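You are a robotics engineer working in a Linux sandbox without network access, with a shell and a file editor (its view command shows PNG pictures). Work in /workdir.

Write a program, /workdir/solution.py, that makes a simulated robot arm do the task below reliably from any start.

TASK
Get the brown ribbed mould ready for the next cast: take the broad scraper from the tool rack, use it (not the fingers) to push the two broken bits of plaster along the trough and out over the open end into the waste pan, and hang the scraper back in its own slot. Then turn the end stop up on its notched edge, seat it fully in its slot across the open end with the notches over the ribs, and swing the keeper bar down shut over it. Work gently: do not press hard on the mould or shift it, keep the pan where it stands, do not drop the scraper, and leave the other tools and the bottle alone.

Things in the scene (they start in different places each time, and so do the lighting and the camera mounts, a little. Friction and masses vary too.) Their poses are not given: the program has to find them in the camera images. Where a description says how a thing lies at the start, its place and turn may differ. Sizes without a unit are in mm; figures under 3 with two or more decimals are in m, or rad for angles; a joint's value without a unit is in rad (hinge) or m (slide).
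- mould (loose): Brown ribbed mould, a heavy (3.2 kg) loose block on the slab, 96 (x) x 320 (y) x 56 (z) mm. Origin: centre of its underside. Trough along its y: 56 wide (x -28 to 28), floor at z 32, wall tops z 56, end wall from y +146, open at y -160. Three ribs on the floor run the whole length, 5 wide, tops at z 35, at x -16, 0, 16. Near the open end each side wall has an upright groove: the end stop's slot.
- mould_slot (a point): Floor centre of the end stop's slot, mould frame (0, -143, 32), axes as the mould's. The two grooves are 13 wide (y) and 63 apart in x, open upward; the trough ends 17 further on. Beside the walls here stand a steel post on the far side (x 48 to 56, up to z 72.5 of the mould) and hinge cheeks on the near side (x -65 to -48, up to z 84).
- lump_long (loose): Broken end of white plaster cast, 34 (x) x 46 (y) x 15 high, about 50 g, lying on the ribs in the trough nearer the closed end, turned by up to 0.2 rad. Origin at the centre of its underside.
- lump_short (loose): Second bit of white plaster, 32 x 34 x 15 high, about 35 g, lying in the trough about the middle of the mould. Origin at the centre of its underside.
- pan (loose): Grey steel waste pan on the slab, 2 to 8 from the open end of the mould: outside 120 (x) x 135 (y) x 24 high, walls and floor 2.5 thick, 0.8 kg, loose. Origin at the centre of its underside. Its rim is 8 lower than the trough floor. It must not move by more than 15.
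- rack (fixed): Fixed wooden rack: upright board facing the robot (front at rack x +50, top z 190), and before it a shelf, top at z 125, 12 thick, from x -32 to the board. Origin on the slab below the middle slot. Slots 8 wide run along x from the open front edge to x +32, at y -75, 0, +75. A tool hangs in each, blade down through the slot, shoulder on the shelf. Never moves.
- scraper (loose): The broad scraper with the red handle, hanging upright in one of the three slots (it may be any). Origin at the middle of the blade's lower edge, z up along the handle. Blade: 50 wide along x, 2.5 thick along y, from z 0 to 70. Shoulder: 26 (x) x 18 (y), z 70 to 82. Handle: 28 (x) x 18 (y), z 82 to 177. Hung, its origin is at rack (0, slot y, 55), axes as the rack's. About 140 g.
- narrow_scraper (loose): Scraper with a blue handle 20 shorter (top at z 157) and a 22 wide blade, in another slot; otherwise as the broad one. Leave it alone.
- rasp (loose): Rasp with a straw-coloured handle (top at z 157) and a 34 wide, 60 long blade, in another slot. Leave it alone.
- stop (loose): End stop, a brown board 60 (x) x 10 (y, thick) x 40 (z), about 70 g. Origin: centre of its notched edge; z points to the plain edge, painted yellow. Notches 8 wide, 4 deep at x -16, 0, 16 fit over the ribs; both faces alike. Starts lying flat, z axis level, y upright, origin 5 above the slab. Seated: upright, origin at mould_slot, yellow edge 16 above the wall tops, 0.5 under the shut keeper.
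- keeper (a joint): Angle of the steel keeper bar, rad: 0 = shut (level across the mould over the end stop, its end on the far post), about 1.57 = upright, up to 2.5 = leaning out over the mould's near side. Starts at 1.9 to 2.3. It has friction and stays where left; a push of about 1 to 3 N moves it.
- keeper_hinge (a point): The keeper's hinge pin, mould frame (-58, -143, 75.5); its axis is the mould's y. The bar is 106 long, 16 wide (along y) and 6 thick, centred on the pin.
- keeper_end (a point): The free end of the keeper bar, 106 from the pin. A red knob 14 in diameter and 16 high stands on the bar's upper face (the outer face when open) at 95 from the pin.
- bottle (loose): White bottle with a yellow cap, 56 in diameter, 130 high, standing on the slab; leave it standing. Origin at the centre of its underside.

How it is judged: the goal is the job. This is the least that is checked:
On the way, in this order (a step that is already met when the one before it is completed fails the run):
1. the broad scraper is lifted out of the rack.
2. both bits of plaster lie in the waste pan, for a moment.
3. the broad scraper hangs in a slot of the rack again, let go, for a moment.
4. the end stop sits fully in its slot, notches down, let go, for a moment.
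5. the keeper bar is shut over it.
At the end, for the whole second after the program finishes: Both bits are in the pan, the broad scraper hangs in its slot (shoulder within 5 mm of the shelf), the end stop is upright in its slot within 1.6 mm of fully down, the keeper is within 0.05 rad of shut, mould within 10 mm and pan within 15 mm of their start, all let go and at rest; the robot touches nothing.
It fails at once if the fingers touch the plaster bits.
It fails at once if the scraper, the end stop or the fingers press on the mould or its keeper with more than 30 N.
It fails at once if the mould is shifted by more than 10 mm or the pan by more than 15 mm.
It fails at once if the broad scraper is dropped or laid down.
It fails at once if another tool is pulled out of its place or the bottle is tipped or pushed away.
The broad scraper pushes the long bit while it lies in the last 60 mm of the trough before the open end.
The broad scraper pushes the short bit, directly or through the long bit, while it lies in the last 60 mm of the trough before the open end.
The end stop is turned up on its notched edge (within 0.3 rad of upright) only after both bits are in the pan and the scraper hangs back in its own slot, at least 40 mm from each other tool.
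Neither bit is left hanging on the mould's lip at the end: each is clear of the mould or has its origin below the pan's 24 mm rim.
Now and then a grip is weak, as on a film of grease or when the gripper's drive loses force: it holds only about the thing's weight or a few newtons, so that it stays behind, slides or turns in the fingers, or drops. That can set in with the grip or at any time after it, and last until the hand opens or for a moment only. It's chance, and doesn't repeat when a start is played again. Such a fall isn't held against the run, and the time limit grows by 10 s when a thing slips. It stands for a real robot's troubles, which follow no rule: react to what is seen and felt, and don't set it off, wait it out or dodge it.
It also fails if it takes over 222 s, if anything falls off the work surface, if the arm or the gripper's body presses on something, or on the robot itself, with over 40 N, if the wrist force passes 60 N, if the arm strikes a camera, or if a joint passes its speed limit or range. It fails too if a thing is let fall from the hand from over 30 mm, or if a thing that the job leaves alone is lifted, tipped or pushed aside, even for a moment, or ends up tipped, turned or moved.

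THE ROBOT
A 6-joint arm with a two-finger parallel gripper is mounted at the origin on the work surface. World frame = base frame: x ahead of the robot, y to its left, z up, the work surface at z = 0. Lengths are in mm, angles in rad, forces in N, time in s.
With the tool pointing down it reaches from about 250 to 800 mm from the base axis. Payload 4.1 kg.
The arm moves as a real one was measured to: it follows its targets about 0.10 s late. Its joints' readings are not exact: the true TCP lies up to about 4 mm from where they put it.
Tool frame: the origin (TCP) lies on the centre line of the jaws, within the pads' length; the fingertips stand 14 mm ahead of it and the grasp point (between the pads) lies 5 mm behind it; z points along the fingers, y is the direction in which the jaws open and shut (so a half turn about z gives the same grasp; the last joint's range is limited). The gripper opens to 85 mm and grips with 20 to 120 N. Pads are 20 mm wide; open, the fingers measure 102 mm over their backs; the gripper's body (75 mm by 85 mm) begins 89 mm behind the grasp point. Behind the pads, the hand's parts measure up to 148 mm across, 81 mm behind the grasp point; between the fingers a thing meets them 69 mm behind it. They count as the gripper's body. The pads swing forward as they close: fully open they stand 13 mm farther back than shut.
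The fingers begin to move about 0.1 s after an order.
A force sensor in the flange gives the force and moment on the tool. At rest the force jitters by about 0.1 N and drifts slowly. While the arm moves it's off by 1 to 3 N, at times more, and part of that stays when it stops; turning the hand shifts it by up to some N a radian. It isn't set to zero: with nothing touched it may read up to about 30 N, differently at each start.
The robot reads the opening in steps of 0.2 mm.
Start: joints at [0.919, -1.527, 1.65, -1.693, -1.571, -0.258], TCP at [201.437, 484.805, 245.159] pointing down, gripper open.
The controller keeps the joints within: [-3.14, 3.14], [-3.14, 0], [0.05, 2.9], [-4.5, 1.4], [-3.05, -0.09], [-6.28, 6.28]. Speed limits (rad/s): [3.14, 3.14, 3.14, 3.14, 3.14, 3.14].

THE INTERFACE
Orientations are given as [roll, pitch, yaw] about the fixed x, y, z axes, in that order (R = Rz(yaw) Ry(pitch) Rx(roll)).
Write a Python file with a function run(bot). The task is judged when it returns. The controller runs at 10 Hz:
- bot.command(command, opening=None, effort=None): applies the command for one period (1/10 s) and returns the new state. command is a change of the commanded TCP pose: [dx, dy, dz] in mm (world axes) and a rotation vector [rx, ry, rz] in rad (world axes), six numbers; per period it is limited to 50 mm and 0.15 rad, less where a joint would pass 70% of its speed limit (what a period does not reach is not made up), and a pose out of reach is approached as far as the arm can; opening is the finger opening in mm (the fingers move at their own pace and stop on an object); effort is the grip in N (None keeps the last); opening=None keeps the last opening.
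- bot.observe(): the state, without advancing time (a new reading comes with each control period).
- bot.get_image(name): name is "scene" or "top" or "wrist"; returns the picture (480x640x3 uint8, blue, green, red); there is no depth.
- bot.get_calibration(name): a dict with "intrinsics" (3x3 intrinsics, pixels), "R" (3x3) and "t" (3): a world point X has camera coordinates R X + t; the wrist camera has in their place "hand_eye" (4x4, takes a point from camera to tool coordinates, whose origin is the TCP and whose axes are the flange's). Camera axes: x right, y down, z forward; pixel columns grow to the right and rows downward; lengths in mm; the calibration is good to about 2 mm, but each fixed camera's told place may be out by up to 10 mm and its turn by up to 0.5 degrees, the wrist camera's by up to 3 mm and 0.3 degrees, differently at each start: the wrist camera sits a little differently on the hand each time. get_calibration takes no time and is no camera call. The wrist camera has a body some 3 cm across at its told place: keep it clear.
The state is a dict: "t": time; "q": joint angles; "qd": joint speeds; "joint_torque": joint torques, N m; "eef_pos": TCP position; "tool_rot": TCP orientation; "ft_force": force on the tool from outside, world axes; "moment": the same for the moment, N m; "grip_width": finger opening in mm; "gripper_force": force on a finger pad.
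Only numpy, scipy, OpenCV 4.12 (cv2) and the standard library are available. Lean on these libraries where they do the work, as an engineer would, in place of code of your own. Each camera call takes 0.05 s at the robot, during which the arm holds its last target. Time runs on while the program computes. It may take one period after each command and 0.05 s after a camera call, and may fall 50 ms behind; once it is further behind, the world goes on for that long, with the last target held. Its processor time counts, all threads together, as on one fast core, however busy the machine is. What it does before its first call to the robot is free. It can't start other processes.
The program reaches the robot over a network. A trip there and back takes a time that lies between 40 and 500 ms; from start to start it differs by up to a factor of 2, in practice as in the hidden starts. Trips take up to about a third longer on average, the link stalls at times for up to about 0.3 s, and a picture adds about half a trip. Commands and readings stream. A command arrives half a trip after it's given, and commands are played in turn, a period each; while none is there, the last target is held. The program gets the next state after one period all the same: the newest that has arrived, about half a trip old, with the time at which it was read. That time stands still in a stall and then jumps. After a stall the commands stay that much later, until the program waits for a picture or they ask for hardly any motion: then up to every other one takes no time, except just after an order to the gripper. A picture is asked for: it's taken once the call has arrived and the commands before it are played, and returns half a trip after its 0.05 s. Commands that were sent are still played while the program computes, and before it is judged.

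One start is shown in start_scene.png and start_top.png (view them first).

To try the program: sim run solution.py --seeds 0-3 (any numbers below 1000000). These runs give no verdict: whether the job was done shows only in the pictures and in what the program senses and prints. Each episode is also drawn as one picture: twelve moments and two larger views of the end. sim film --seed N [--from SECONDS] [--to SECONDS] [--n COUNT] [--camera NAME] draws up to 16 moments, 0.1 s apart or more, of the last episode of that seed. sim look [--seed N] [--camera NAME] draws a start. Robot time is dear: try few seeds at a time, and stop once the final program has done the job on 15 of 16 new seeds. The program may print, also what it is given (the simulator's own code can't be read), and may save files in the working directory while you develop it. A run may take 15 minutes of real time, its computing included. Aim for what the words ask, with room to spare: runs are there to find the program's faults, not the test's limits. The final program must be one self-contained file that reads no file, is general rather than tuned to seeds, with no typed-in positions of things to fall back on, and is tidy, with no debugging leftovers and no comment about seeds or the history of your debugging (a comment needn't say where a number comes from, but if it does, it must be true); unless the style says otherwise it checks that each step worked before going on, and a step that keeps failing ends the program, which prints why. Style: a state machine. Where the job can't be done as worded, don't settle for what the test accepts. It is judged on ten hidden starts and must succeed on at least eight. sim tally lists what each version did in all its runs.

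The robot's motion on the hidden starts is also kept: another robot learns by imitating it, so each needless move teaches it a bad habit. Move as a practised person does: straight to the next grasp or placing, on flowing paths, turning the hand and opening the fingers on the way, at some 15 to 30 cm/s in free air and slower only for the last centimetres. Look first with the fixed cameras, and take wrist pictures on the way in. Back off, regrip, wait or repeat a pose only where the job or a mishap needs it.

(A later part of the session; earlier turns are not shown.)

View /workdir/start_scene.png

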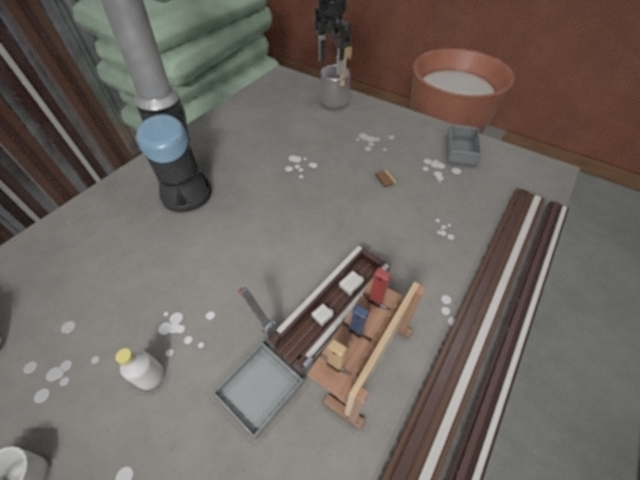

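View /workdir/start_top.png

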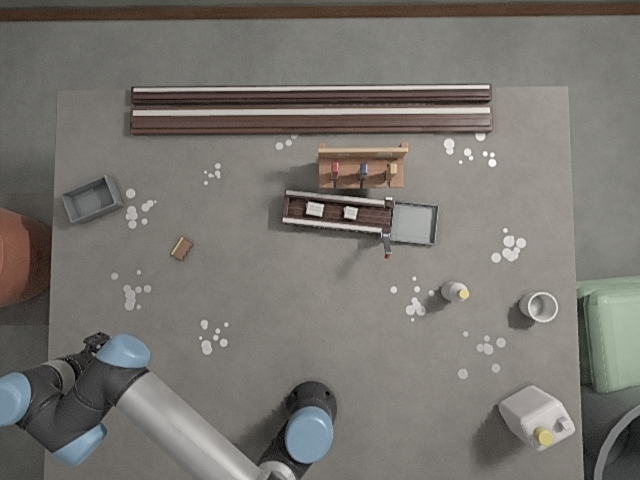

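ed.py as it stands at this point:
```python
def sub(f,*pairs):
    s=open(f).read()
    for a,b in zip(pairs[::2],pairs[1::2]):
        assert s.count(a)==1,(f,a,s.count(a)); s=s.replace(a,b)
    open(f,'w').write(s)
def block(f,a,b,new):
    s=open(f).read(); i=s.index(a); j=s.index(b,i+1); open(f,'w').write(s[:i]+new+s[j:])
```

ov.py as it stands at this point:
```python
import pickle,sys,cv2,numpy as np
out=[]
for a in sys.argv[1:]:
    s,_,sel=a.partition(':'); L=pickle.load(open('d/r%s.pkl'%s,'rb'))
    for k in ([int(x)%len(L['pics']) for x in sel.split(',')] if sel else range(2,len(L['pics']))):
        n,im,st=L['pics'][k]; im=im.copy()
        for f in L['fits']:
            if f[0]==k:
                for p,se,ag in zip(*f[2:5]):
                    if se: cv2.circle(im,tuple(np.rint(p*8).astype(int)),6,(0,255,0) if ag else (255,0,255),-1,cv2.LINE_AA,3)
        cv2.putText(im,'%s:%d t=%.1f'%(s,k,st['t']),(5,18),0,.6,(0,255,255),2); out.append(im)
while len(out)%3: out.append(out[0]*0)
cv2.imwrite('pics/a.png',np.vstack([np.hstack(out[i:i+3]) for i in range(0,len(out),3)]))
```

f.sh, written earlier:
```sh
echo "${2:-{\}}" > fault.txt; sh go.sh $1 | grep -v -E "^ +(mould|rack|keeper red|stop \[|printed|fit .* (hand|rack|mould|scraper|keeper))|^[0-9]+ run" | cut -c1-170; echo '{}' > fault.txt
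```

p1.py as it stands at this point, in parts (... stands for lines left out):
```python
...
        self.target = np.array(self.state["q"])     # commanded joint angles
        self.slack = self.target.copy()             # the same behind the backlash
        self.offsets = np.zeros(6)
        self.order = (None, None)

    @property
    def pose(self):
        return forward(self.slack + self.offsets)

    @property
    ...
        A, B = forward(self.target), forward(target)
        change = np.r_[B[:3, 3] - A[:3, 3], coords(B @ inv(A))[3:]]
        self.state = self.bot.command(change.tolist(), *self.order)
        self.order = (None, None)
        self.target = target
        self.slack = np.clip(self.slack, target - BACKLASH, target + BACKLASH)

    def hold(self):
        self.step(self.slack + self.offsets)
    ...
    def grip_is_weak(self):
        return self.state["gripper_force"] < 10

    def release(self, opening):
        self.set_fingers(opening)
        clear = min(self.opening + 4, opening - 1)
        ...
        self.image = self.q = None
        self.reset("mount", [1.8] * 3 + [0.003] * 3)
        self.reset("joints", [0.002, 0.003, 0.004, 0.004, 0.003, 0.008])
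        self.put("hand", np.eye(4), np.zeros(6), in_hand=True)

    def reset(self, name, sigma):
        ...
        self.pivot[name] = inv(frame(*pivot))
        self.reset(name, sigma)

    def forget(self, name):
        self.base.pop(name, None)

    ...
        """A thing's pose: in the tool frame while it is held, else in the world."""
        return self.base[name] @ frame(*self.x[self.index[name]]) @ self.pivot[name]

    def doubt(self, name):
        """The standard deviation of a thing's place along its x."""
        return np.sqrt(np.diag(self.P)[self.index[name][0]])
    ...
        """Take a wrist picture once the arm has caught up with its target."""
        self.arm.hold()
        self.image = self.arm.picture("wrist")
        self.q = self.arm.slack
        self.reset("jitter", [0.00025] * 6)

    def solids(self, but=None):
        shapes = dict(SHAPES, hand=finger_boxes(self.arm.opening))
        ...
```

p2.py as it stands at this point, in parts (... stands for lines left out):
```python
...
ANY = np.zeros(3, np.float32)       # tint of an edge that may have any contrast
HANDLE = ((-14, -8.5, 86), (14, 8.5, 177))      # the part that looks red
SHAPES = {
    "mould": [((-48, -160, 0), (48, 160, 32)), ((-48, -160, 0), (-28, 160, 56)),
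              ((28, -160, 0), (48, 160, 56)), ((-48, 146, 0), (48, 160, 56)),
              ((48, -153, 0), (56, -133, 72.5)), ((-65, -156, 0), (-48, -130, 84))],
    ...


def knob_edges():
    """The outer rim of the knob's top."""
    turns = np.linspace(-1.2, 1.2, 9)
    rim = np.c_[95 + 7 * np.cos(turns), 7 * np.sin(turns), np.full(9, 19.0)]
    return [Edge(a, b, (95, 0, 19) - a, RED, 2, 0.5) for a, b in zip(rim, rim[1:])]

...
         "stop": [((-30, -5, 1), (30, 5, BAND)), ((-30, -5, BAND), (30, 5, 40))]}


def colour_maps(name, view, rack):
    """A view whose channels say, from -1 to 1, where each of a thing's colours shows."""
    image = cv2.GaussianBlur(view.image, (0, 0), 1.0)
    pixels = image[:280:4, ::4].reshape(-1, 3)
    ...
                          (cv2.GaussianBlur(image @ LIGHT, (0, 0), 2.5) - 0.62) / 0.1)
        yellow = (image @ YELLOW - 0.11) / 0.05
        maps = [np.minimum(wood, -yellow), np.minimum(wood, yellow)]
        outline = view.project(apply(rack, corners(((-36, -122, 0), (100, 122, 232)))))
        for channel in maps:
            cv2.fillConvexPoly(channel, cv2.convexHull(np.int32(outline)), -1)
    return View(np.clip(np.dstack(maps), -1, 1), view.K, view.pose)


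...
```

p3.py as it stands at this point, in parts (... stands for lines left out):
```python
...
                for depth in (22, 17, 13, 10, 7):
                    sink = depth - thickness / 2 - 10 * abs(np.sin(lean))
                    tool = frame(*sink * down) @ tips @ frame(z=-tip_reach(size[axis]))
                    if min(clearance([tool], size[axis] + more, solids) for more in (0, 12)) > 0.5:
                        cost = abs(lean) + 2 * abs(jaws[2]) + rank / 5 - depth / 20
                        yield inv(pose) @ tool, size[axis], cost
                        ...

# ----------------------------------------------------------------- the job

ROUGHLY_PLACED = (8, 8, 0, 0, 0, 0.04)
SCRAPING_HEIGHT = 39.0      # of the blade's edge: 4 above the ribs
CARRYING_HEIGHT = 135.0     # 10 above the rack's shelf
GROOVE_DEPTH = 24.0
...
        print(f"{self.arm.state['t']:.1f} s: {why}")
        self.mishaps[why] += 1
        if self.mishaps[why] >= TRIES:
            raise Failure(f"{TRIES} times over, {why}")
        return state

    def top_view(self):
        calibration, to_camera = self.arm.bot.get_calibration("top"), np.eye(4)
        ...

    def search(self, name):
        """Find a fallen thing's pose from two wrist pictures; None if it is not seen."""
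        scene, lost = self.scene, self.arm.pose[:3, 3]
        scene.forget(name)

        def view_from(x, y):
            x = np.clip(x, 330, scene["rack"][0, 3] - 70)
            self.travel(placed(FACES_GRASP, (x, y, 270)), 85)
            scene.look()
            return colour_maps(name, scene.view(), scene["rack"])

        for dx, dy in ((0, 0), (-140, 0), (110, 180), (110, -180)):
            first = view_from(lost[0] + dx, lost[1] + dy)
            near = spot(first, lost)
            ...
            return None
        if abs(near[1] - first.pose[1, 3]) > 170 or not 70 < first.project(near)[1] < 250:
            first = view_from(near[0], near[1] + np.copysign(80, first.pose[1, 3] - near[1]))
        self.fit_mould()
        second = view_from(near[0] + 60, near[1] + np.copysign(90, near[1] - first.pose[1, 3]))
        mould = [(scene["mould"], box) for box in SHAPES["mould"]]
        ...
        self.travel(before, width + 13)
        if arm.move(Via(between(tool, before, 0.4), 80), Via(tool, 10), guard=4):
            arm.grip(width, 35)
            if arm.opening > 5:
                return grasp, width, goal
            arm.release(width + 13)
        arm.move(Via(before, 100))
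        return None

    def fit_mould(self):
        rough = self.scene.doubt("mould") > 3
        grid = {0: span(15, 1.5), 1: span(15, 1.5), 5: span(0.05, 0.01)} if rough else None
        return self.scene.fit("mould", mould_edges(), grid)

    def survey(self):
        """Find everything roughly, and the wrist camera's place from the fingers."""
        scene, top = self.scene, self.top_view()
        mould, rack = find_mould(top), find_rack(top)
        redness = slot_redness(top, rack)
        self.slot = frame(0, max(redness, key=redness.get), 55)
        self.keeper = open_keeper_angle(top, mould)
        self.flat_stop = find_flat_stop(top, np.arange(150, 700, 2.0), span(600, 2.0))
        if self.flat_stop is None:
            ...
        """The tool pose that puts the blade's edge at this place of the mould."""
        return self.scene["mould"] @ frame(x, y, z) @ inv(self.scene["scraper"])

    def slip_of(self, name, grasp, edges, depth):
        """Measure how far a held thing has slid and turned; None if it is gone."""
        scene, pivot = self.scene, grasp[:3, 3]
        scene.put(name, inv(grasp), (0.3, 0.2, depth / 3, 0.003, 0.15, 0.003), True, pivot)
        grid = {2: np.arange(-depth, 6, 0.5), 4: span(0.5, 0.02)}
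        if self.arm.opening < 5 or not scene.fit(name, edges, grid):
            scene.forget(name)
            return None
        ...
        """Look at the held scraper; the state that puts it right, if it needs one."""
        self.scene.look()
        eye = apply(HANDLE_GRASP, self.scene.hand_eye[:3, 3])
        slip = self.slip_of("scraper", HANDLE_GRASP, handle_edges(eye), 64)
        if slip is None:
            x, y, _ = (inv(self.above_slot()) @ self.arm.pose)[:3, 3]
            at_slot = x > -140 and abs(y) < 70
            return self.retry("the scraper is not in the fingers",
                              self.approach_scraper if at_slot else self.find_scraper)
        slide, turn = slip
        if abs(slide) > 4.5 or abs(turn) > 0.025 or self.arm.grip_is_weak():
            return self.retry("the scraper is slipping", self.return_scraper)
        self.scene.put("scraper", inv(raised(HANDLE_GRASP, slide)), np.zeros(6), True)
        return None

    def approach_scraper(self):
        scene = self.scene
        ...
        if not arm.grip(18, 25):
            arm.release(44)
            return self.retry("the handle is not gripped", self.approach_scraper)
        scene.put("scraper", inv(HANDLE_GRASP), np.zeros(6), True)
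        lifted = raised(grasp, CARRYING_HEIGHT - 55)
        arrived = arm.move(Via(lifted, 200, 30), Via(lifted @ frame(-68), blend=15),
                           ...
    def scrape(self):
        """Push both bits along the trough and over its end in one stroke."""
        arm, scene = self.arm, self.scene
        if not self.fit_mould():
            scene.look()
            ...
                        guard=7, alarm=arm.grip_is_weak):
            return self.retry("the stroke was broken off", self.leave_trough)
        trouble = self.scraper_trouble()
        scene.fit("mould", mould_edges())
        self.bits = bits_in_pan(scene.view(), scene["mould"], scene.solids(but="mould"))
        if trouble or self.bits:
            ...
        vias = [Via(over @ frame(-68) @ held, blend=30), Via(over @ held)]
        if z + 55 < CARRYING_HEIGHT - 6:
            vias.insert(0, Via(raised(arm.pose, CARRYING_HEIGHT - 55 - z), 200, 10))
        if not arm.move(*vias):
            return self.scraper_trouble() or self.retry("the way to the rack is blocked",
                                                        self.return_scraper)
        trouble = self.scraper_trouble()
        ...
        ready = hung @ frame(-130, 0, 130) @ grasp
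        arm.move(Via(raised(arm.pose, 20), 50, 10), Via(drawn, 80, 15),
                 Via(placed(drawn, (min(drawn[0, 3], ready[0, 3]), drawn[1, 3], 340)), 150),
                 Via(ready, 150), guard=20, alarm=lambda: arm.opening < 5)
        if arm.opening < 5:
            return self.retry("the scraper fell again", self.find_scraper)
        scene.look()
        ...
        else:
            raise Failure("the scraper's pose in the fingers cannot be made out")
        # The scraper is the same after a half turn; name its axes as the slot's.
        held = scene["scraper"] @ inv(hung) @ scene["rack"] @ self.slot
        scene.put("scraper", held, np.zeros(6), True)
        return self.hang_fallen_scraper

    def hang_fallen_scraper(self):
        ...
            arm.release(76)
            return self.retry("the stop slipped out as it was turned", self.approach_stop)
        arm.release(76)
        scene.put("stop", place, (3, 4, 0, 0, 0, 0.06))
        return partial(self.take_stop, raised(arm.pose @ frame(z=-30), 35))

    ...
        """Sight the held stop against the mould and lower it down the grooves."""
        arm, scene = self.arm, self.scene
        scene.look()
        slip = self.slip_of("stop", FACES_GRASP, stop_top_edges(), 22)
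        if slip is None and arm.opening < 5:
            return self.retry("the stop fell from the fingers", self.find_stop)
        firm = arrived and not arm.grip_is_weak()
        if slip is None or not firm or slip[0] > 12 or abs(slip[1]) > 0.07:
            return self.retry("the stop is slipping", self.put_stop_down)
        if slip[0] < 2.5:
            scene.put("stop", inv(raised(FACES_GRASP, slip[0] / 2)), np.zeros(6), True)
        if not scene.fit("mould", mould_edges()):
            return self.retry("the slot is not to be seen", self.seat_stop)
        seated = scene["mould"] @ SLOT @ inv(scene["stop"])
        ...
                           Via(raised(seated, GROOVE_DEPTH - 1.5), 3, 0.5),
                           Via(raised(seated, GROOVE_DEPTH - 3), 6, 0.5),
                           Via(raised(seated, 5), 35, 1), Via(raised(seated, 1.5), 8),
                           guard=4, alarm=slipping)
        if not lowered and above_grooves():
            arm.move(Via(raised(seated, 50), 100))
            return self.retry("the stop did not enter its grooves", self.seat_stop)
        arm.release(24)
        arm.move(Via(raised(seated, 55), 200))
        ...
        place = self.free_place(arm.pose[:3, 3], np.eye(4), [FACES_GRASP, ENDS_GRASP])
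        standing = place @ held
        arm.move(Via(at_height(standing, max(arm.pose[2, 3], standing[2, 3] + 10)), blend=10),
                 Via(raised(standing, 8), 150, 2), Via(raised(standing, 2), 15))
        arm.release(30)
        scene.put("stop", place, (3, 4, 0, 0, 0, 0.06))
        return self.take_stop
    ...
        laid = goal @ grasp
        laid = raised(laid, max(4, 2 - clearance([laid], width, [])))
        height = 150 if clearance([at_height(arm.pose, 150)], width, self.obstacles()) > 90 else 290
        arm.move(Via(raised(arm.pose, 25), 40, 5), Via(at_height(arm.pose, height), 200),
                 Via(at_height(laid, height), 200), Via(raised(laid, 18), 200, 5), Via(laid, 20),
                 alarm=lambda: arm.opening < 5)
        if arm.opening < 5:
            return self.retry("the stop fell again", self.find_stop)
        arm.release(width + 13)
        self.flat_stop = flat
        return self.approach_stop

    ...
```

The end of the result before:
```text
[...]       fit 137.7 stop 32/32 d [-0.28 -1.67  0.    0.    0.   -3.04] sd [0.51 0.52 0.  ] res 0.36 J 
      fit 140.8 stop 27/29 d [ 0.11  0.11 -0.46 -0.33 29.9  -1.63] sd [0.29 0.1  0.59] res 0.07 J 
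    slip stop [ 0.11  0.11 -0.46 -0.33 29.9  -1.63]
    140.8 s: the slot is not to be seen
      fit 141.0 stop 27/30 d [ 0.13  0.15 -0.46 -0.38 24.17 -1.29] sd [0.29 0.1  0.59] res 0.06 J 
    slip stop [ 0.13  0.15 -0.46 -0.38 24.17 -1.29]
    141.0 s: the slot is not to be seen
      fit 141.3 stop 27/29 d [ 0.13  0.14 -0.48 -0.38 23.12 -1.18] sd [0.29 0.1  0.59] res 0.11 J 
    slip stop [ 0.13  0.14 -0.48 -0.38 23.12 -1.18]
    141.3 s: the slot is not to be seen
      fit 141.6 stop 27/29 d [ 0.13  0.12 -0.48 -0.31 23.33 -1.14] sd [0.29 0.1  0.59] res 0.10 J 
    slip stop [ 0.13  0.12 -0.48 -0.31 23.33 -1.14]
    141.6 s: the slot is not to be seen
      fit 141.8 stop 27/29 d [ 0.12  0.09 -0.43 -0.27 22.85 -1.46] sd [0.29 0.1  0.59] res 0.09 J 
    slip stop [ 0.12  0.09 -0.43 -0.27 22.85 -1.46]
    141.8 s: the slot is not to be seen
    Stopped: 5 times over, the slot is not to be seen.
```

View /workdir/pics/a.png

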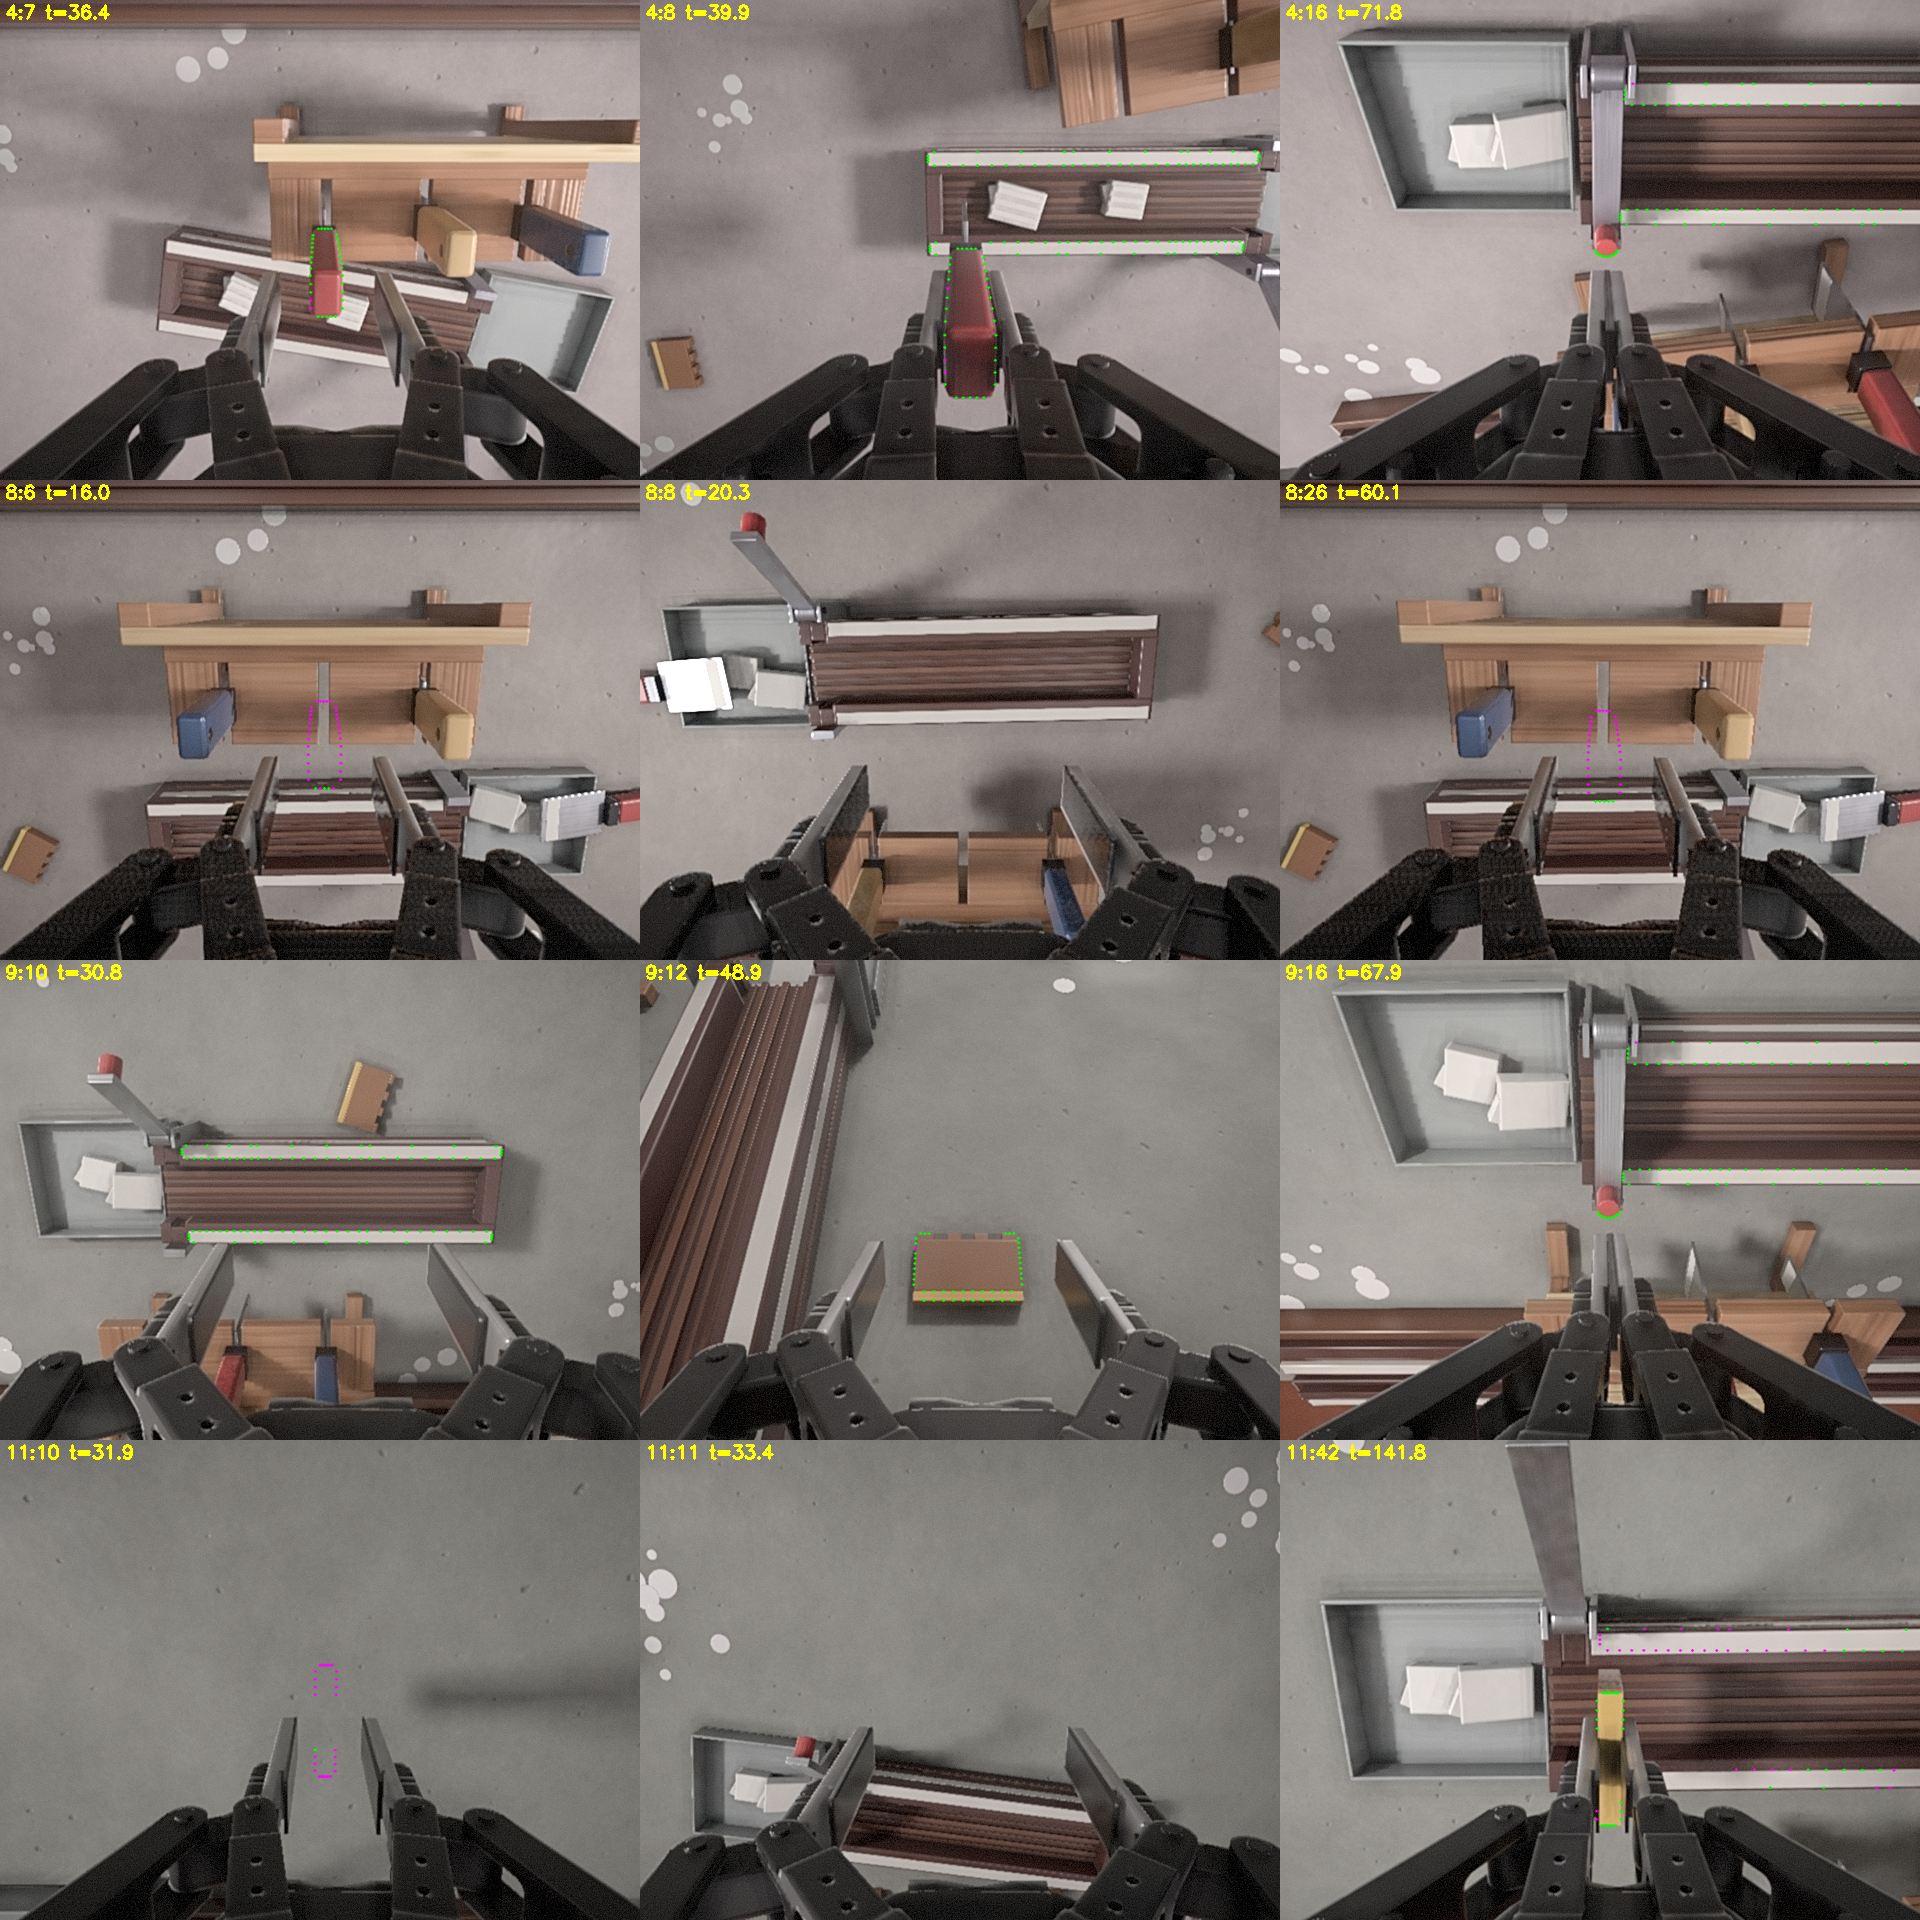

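```bash
cd /workdir; python3 - <<'E'
from ed import *
sub('p1.py','''        self.order = (None, None)

    @property
    def pose''','''        self.order = (None, None)
        self.last_held = None                       # where the pads last felt something

    @property
    def pose''','''        self.target = target
''','''        if self.state["gripper_force"] > 0.5 and self.opening > 5:
            self.last_held = np.array(self.state["eef_pos"])
        self.target = target
''','''    def release(''','''    def is_empty(self):
        return self.opening < 5

    def release(''','''    def doubt(''','''    def loosen(self, name, sigma):
        """Allow for a thing having moved."""
        self.P[self.index[name], self.index[name]] += np.square(sigma)

    def doubt(''')
sub('p2.py','(48, 160, 32)','(48, 160, 35)','95 + 7 * np.cos(turns), 7 *','95 + 6.2 * np.cos(turns), 6.2 *',"The outer rim of the knob's top.","The outer rim of the red on the knob's top.",
'''def colour_maps(name, view, rack):
    """A view whose channels say, from -1 to 1, where each of a thing's colours shows."""''','''def colour_maps(name, view, ignored):
    """A view whose channels say, from -1 to 1, where each of a thing's colours shows.

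    ignored holds the corners of something else that has like colours.
    """''','''        outline = view.project(apply(rack, corners(((-36, -122, 0), (100, 122, 232)))))
        for channel in maps:
            cv2.fillConvexPoly(channel, cv2.convexHull(np.int32(outline)), -1)
''','''    for channel in maps:
        cv2.fillConvexPoly(channel, cv2.convexHull(np.int32(view.project(ignored))), -1)
''')
s=open('p3.py').read()
s=s.replace('alarm=lambda: arm.opening < 5)','alarm=arm.is_empty)').replace('if arm.opening < 5:','if arm.is_empty():').replace('(3, 4, 0, 0, 0, 0.06)','STANDING').replace('scene.fit("mould", mould_edges())','self.fit_mould()')
open('p3.py','w').write(s)
sub('p3.py','SCRAPING_HEIGHT = ','STANDING = (3, 4, 1, 0, 0, 0.06)\nSCRAPING_HEIGHT = ','ROUGHLY_PLACED = ',"# Doubts in a pose: along x, y and z, and about them.\nROUGHLY_PLACED = ",
'''self.scene, self.arm.pose[:3, 3]
        scene.forget(name)
''','''self.scene, self.arm.last_held
        scene.forget(name)
        if lost is None:
            return None
        if name == "scraper":
            ignored = apply(keeper_frame(scene["mould"], self.keeper),
                            corners(((78, -16, -10), (112, 16, 32))))
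        else:
            ignored = apply(scene["rack"], corners(((-36, -122, 0), (100, 122, 232))))
''','scene.view(), scene["rack"])','scene.view(), ignored)','((0, 0), (-140, 0), (110, 180), (110, -180))','((0, 0), (-140, 0), (50, -200), (50, 200))',
"            if arm.opening > 5:\n","            if not arm.is_empty():\n","(0, 12)) > 0.5","(0, 12)) > 1.2",
'''            raise Failure(f"{TRIES} times over, {why}")
''','''            raise Failure(f"{TRIES} times over, {why}")
        self.scene.loosen("mould", (0.5, 0.5, 0, 0, 0, 0.003))
''','def slip_of(self, name, grasp, edges, depth)','def slip_of(self, name, grasp, edges, width, depth)','if self.arm.opening < 5 or not','if abs(self.arm.opening - width) > 3.5 or not','handle_edges(eye), 64','handle_edges(eye), 18, 64','stop_top_edges(), 22','stop_top_edges(), 10, 22',
'''            x, y, _ = (inv(self.above_slot()) @ self.arm.pose)[:3, 3]
            at_slot = x > -140 and abs(y) < 70
''','''            x, y, _ = apply(inv(self.above_slot()), self.arm.last_held)
            at_slot = x > -45 and abs(y) < 10
''','''abs(slide) > 4.5 or abs(turn) > 0.025''','abs(slide) > 5.5 or abs(turn) > 0.05',
'''        self.scene.put("scraper", inv(raised(HANDLE_GRASP, slide)), np.zeros(6), True)
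''','''        if abs(turn) < 0.022:       # no more than the measurement's own error
            self.scene.hold("scraper", raised(HANDLE_GRASP, slide))
''','scene.put("scraper", inv(HANDLE_GRASP), np.zeros(6), True)','scene.hold("scraper", HANDLE_GRASP)',
'''        held = scene["scraper"] @ inv(hung) @ scene["rack"] @ self.slot
        scene.put("scraper", held, np.zeros(6), True)
''','''        scene.hold("scraper", inv(scene["scraper"] @ inv(hung) @ scene["rack"] @ self.slot))
''','''        if not arm.move(*vias):
''','''        if not arm.move(*vias, alarm=arm.is_empty):
''','slip is None and arm.opening < 5','slip is None and arm.state["gripper_force"] < 0.5','abs(slip[1]) > 0.07','abs(slip[1]) > 0.12',
'''        if slip[0] < 2.5:
            scene.put("stop", inv(raised(FACES_GRASP, slip[0] / 2)), np.zeros(6), True)
''','''        slide, turn = slip
        if slide < 3.5:             # no more than the measurement's own error
            scene.hold("stop", raised(FACES_GRASP, slide / 2))
        elif abs(turn) < 0.045:
            scene.hold("stop", raised(FACES_GRASP, slide))
''','guard=4, alarm=slipping','guard=5, alarm=slipping',
'''            return self.retry("the stop did not enter its grooves", self.seat_stop)''','''            why = "the stop did not enter its grooves"
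            return self.retry(why, self.put_stop_down if self.mishaps[why] % 2 else self.seat_stop)''',
'''Via(raised(standing, 2), 15))
''','''Via(raised(standing, 2), 15),
                 alarm=arm.is_empty)
        if arm.is_empty():
            return self.retry("the stop fell from the fingers", self.find_stop)
''','''        arm.move(Via(raised(arm.pose, 25), 40, 5), Via(at_height(arm.pose, height), 200),
                 Via(at_height(laid, height), 200), Via(raised(laid, 18), 200, 5), Via(laid, 20),
                 alarm=arm.is_empty)
        if arm.is_empty():
            return self.retry("the stop fell again", self.find_stop)
        arm.release(width + 13)
''','''        carried = arm.move(Via(raised(arm.pose, 25), 40, 5), Via(at_height(arm.pose, height), 200),
                           Via(at_height(laid, height), 200), Via(raised(laid, 18), 200, 5),
                           Via(laid, 20), guard=28, alarm=arm.is_empty)
        arm.release(width + 13)
        if not carried:
            return self.retry("the fallen stop did not come along", self.find_stop)
''')
block('p3.py','    def fit_mould','    def survey','''    def fit_mould(self):
        """Fit the mould to the last picture, searching for it if its place is in doubt."""
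        scene = self.scene
        if scene.doubt("mould") < 3:
            if scene.fit("mould", mould_edges()):
                return True
            scene.loosen("mould", (3, 3, 0, 0, 0, 0.02))
        half = 1.5 * min(np.ceil(1.3 * scene.doubt("mould")), 12)
        grid = {0: span(half, 1.5), 1: span(half, 1.5), 5: span(0.05, 0.01)}
        return scene.fit("mould", mould_edges(), grid)

''')
sub('p1.py','    def forget(','''    def hold(self, name, grasp):
        """Take a thing to be in the hand, with the tool at this pose in its frame."""
        self.put(name, inv(grasp), np.zeros(6), in_hand=True)

    def forget(''','self.put("hand", np.eye(4), np.zeros(6), in_hand=True)','self.hold("hand", np.eye(4))',
'''        self.q = self.arm.slack
''','''        self.q = self.arm.slack
        #DBG LOG.setdefault('lag', []).append(norm((forward(self.arm.target) - forward(self.arm.state['q']))[:3, 3]))
''')
E
sed -i 's/(hand|rack/(stop|hand|rack/' f.sh
sh f.sh 8 "{'at':(1,69,3,5)}"; sh f.sh 11 "{'at':(3,24,3,7)}"; sh f.sh 100-107; python3 -c "
import pickle,numpy as np
for s in range(100,104): print(np.round(pickle.load(open('d/r%d.pkl'%s,'rb'))['lag'],2))"; python3 ov.py 8:6,7,-1 11:-1 10{0..7}:-1
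```

View /workdir/pics/a.png

```text
seed 8: ran (25.36 s, 0.99 s of it while the program computed)
  peaks (forces smoothed over 0.04 s; joint_speed as a share of its limit): {'wrist_N': 5.0, 'joint_speed': 0.43}
    INJECT 12.15
    12.8 s: the stroke was broken off
    13.2 s: the scraper is not in the fingers
    locate [ -727. -1786. -1791. -1783.] [ 524.98 -343.85   13.8 ] [ 0.09  0.99 -0.1 ]
    pick 28 [  0.     9.76 143.68   1.69   1.69  -0.81] [ 0.07  0.7  -0.71] [ 0.   -0.78 -0.63] 16
    Stopped: a pose is out of the arm's reach.
seed 11: ran (54.23 s, 0.83 s of it while the program computed)
  peaks (forces smoothed over 0.04 s; joint_speed as a share of its limit): {'wrist_N': 52.91, 'joint_speed': 0.55}
    bits 0 2698
    slip stop [ -0.04   0.31 -21.97  -0.73   0.38  -1.62]
    26.7 s: the stop is slipping
    INJECT 28.1083
    GUARD 28.975 [-12.06  -4.31  45.14]
    29.8 s: the fingers met the standing stop
    30.3 s: the stop does not stand
    locate [-1456. -1458. -1458.   490.] [470.43 322.45  19.65] [ 0.03 -0.02  1.  ]
    slip stop [ 0.07  0.23  0.09 -0.54  3.01 -2.05]
    keeper -0.010643059303693097
    Done: the mould is ready for the next cast.
seed 100: ran (38.43 s, 0.34 s of it while the program computed)
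  peaks (forces smoothed over 0.04 s; joint_speed as a share of its limit): {'wrist_N': 4.78, 'joint_speed': 0.58}
     [  3.35 456.48 273.79   0.38]]
    bits 0 2802
    slip stop [ 0.11  0.03 -0.2  -0.07 -2.3   1.3 ]
    keeper 0.0004180888685940191
    Done: the mould is ready for the next cast.
seed 101: ran (39.83 s, 0.3 s of it while the program computed)
  peaks (forces smoothed over 0.04 s; joint_speed as a share of its limit): {'wrist_N': 4.99, 'joint_speed': 0.56}
    bits 0 2749
    slip stop [ 0.11 -0.06 -0.74  0.11  5.41 -0.22]
    keeper 0.004109361105326358
    Done: the mould is ready for the next cast.
seed 102: ran (40.58 s, 0.34 s of it while the program computed)
  peaks (forces smoothed over 0.04 s; joint_speed as a share of its limit): {'wrist_N': 5.43, 'joint_speed': 0.53}
    bits 0 2462
    slip stop [ 0.15 -0.05 -0.14  0.12 -2.56  0.53]
    keeper 0.002982117772583884
    Done: the mould is ready for the next cast.
seed 103: ran (39.83 s, 0.29 s of it while the program computed)
  peaks (forces smoothed over 0.04 s; joint_speed as a share of its limit): {'wrist_N': 5.01, 'joint_speed': 0.53}
    bits 0 2310
    slip stop [ 0.08  0.11 -0.87 -0.31 -1.61 -2.5 ]
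    keeper -0.003067251872924875
    Done: the mould is ready for the next cast.
seed 104: ran (38.92 s, 0.3 s of it while the program computed)
  peaks (forces smoothed over 0.04 s; joint_speed as a share of its limit): {'wrist_N': 5.17, 'joint_speed': 0.6}
    bits 0 2682
    slip stop [ 0.1   0.01 -0.62 -0.01  3.79  0.9 ]
    keeper 0.0034108241990867395
    Done: the mould is ready for the next cast.
seed 105: ran (14.39 s, 0.96 s of it while the program computed)
  peaks (forces smoothed over 0.04 s; joint_speed as a share of its limit): {'wrist_N': 2.46, 'joint_speed': 0.43}
    7.2 s: the scraper is not in the fingers
    locate [-4581. -4492. -4391. -4224.] [534.03  40.81  50.63] [ 0.91 -0.42 -0.  ]
    Stopped: the scraper lies where the hand cannot take it.
seed 106: ran (17.07 s, 0.27 s of it while the program computed)
  peaks (forces smoothed over 0.04 s; joint_speed as a share of its limit): {'wrist_N': 2.54, 'joint_speed': 0.2}
    bits 0 2711
    Stopped: a pose is out of the arm's reach.
seed 107: ran (41.57 s, 0.29 s of it while the program computed)
  peaks (forces smoothed over 0.04 s; joint_speed as a share of its limit): {'wrist_N': 5.83, 'joint_speed': 0.58}
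    bits 0 2852
    slip stop [ 0.13 -0.03 -0.84  0.01 -3.31 -0.47]
    keeper 0.0020760023757648433
    Done: the mould is ready for the next cast.
[0.01 0.12 0.05 0.22 0.31 0.02 0.04 0.17 0.06 0.08]
[0.   0.15 0.09 0.21 0.33 0.01 0.04 0.13 0.08 0.1 ]
[0.01 0.08 0.16 0.17 0.31 0.01 0.04 0.13 0.05 0.07]
[0.01 0.11 0.11 0.2  0.29 0.01 0.05 0.15 0.07 0.08]
```

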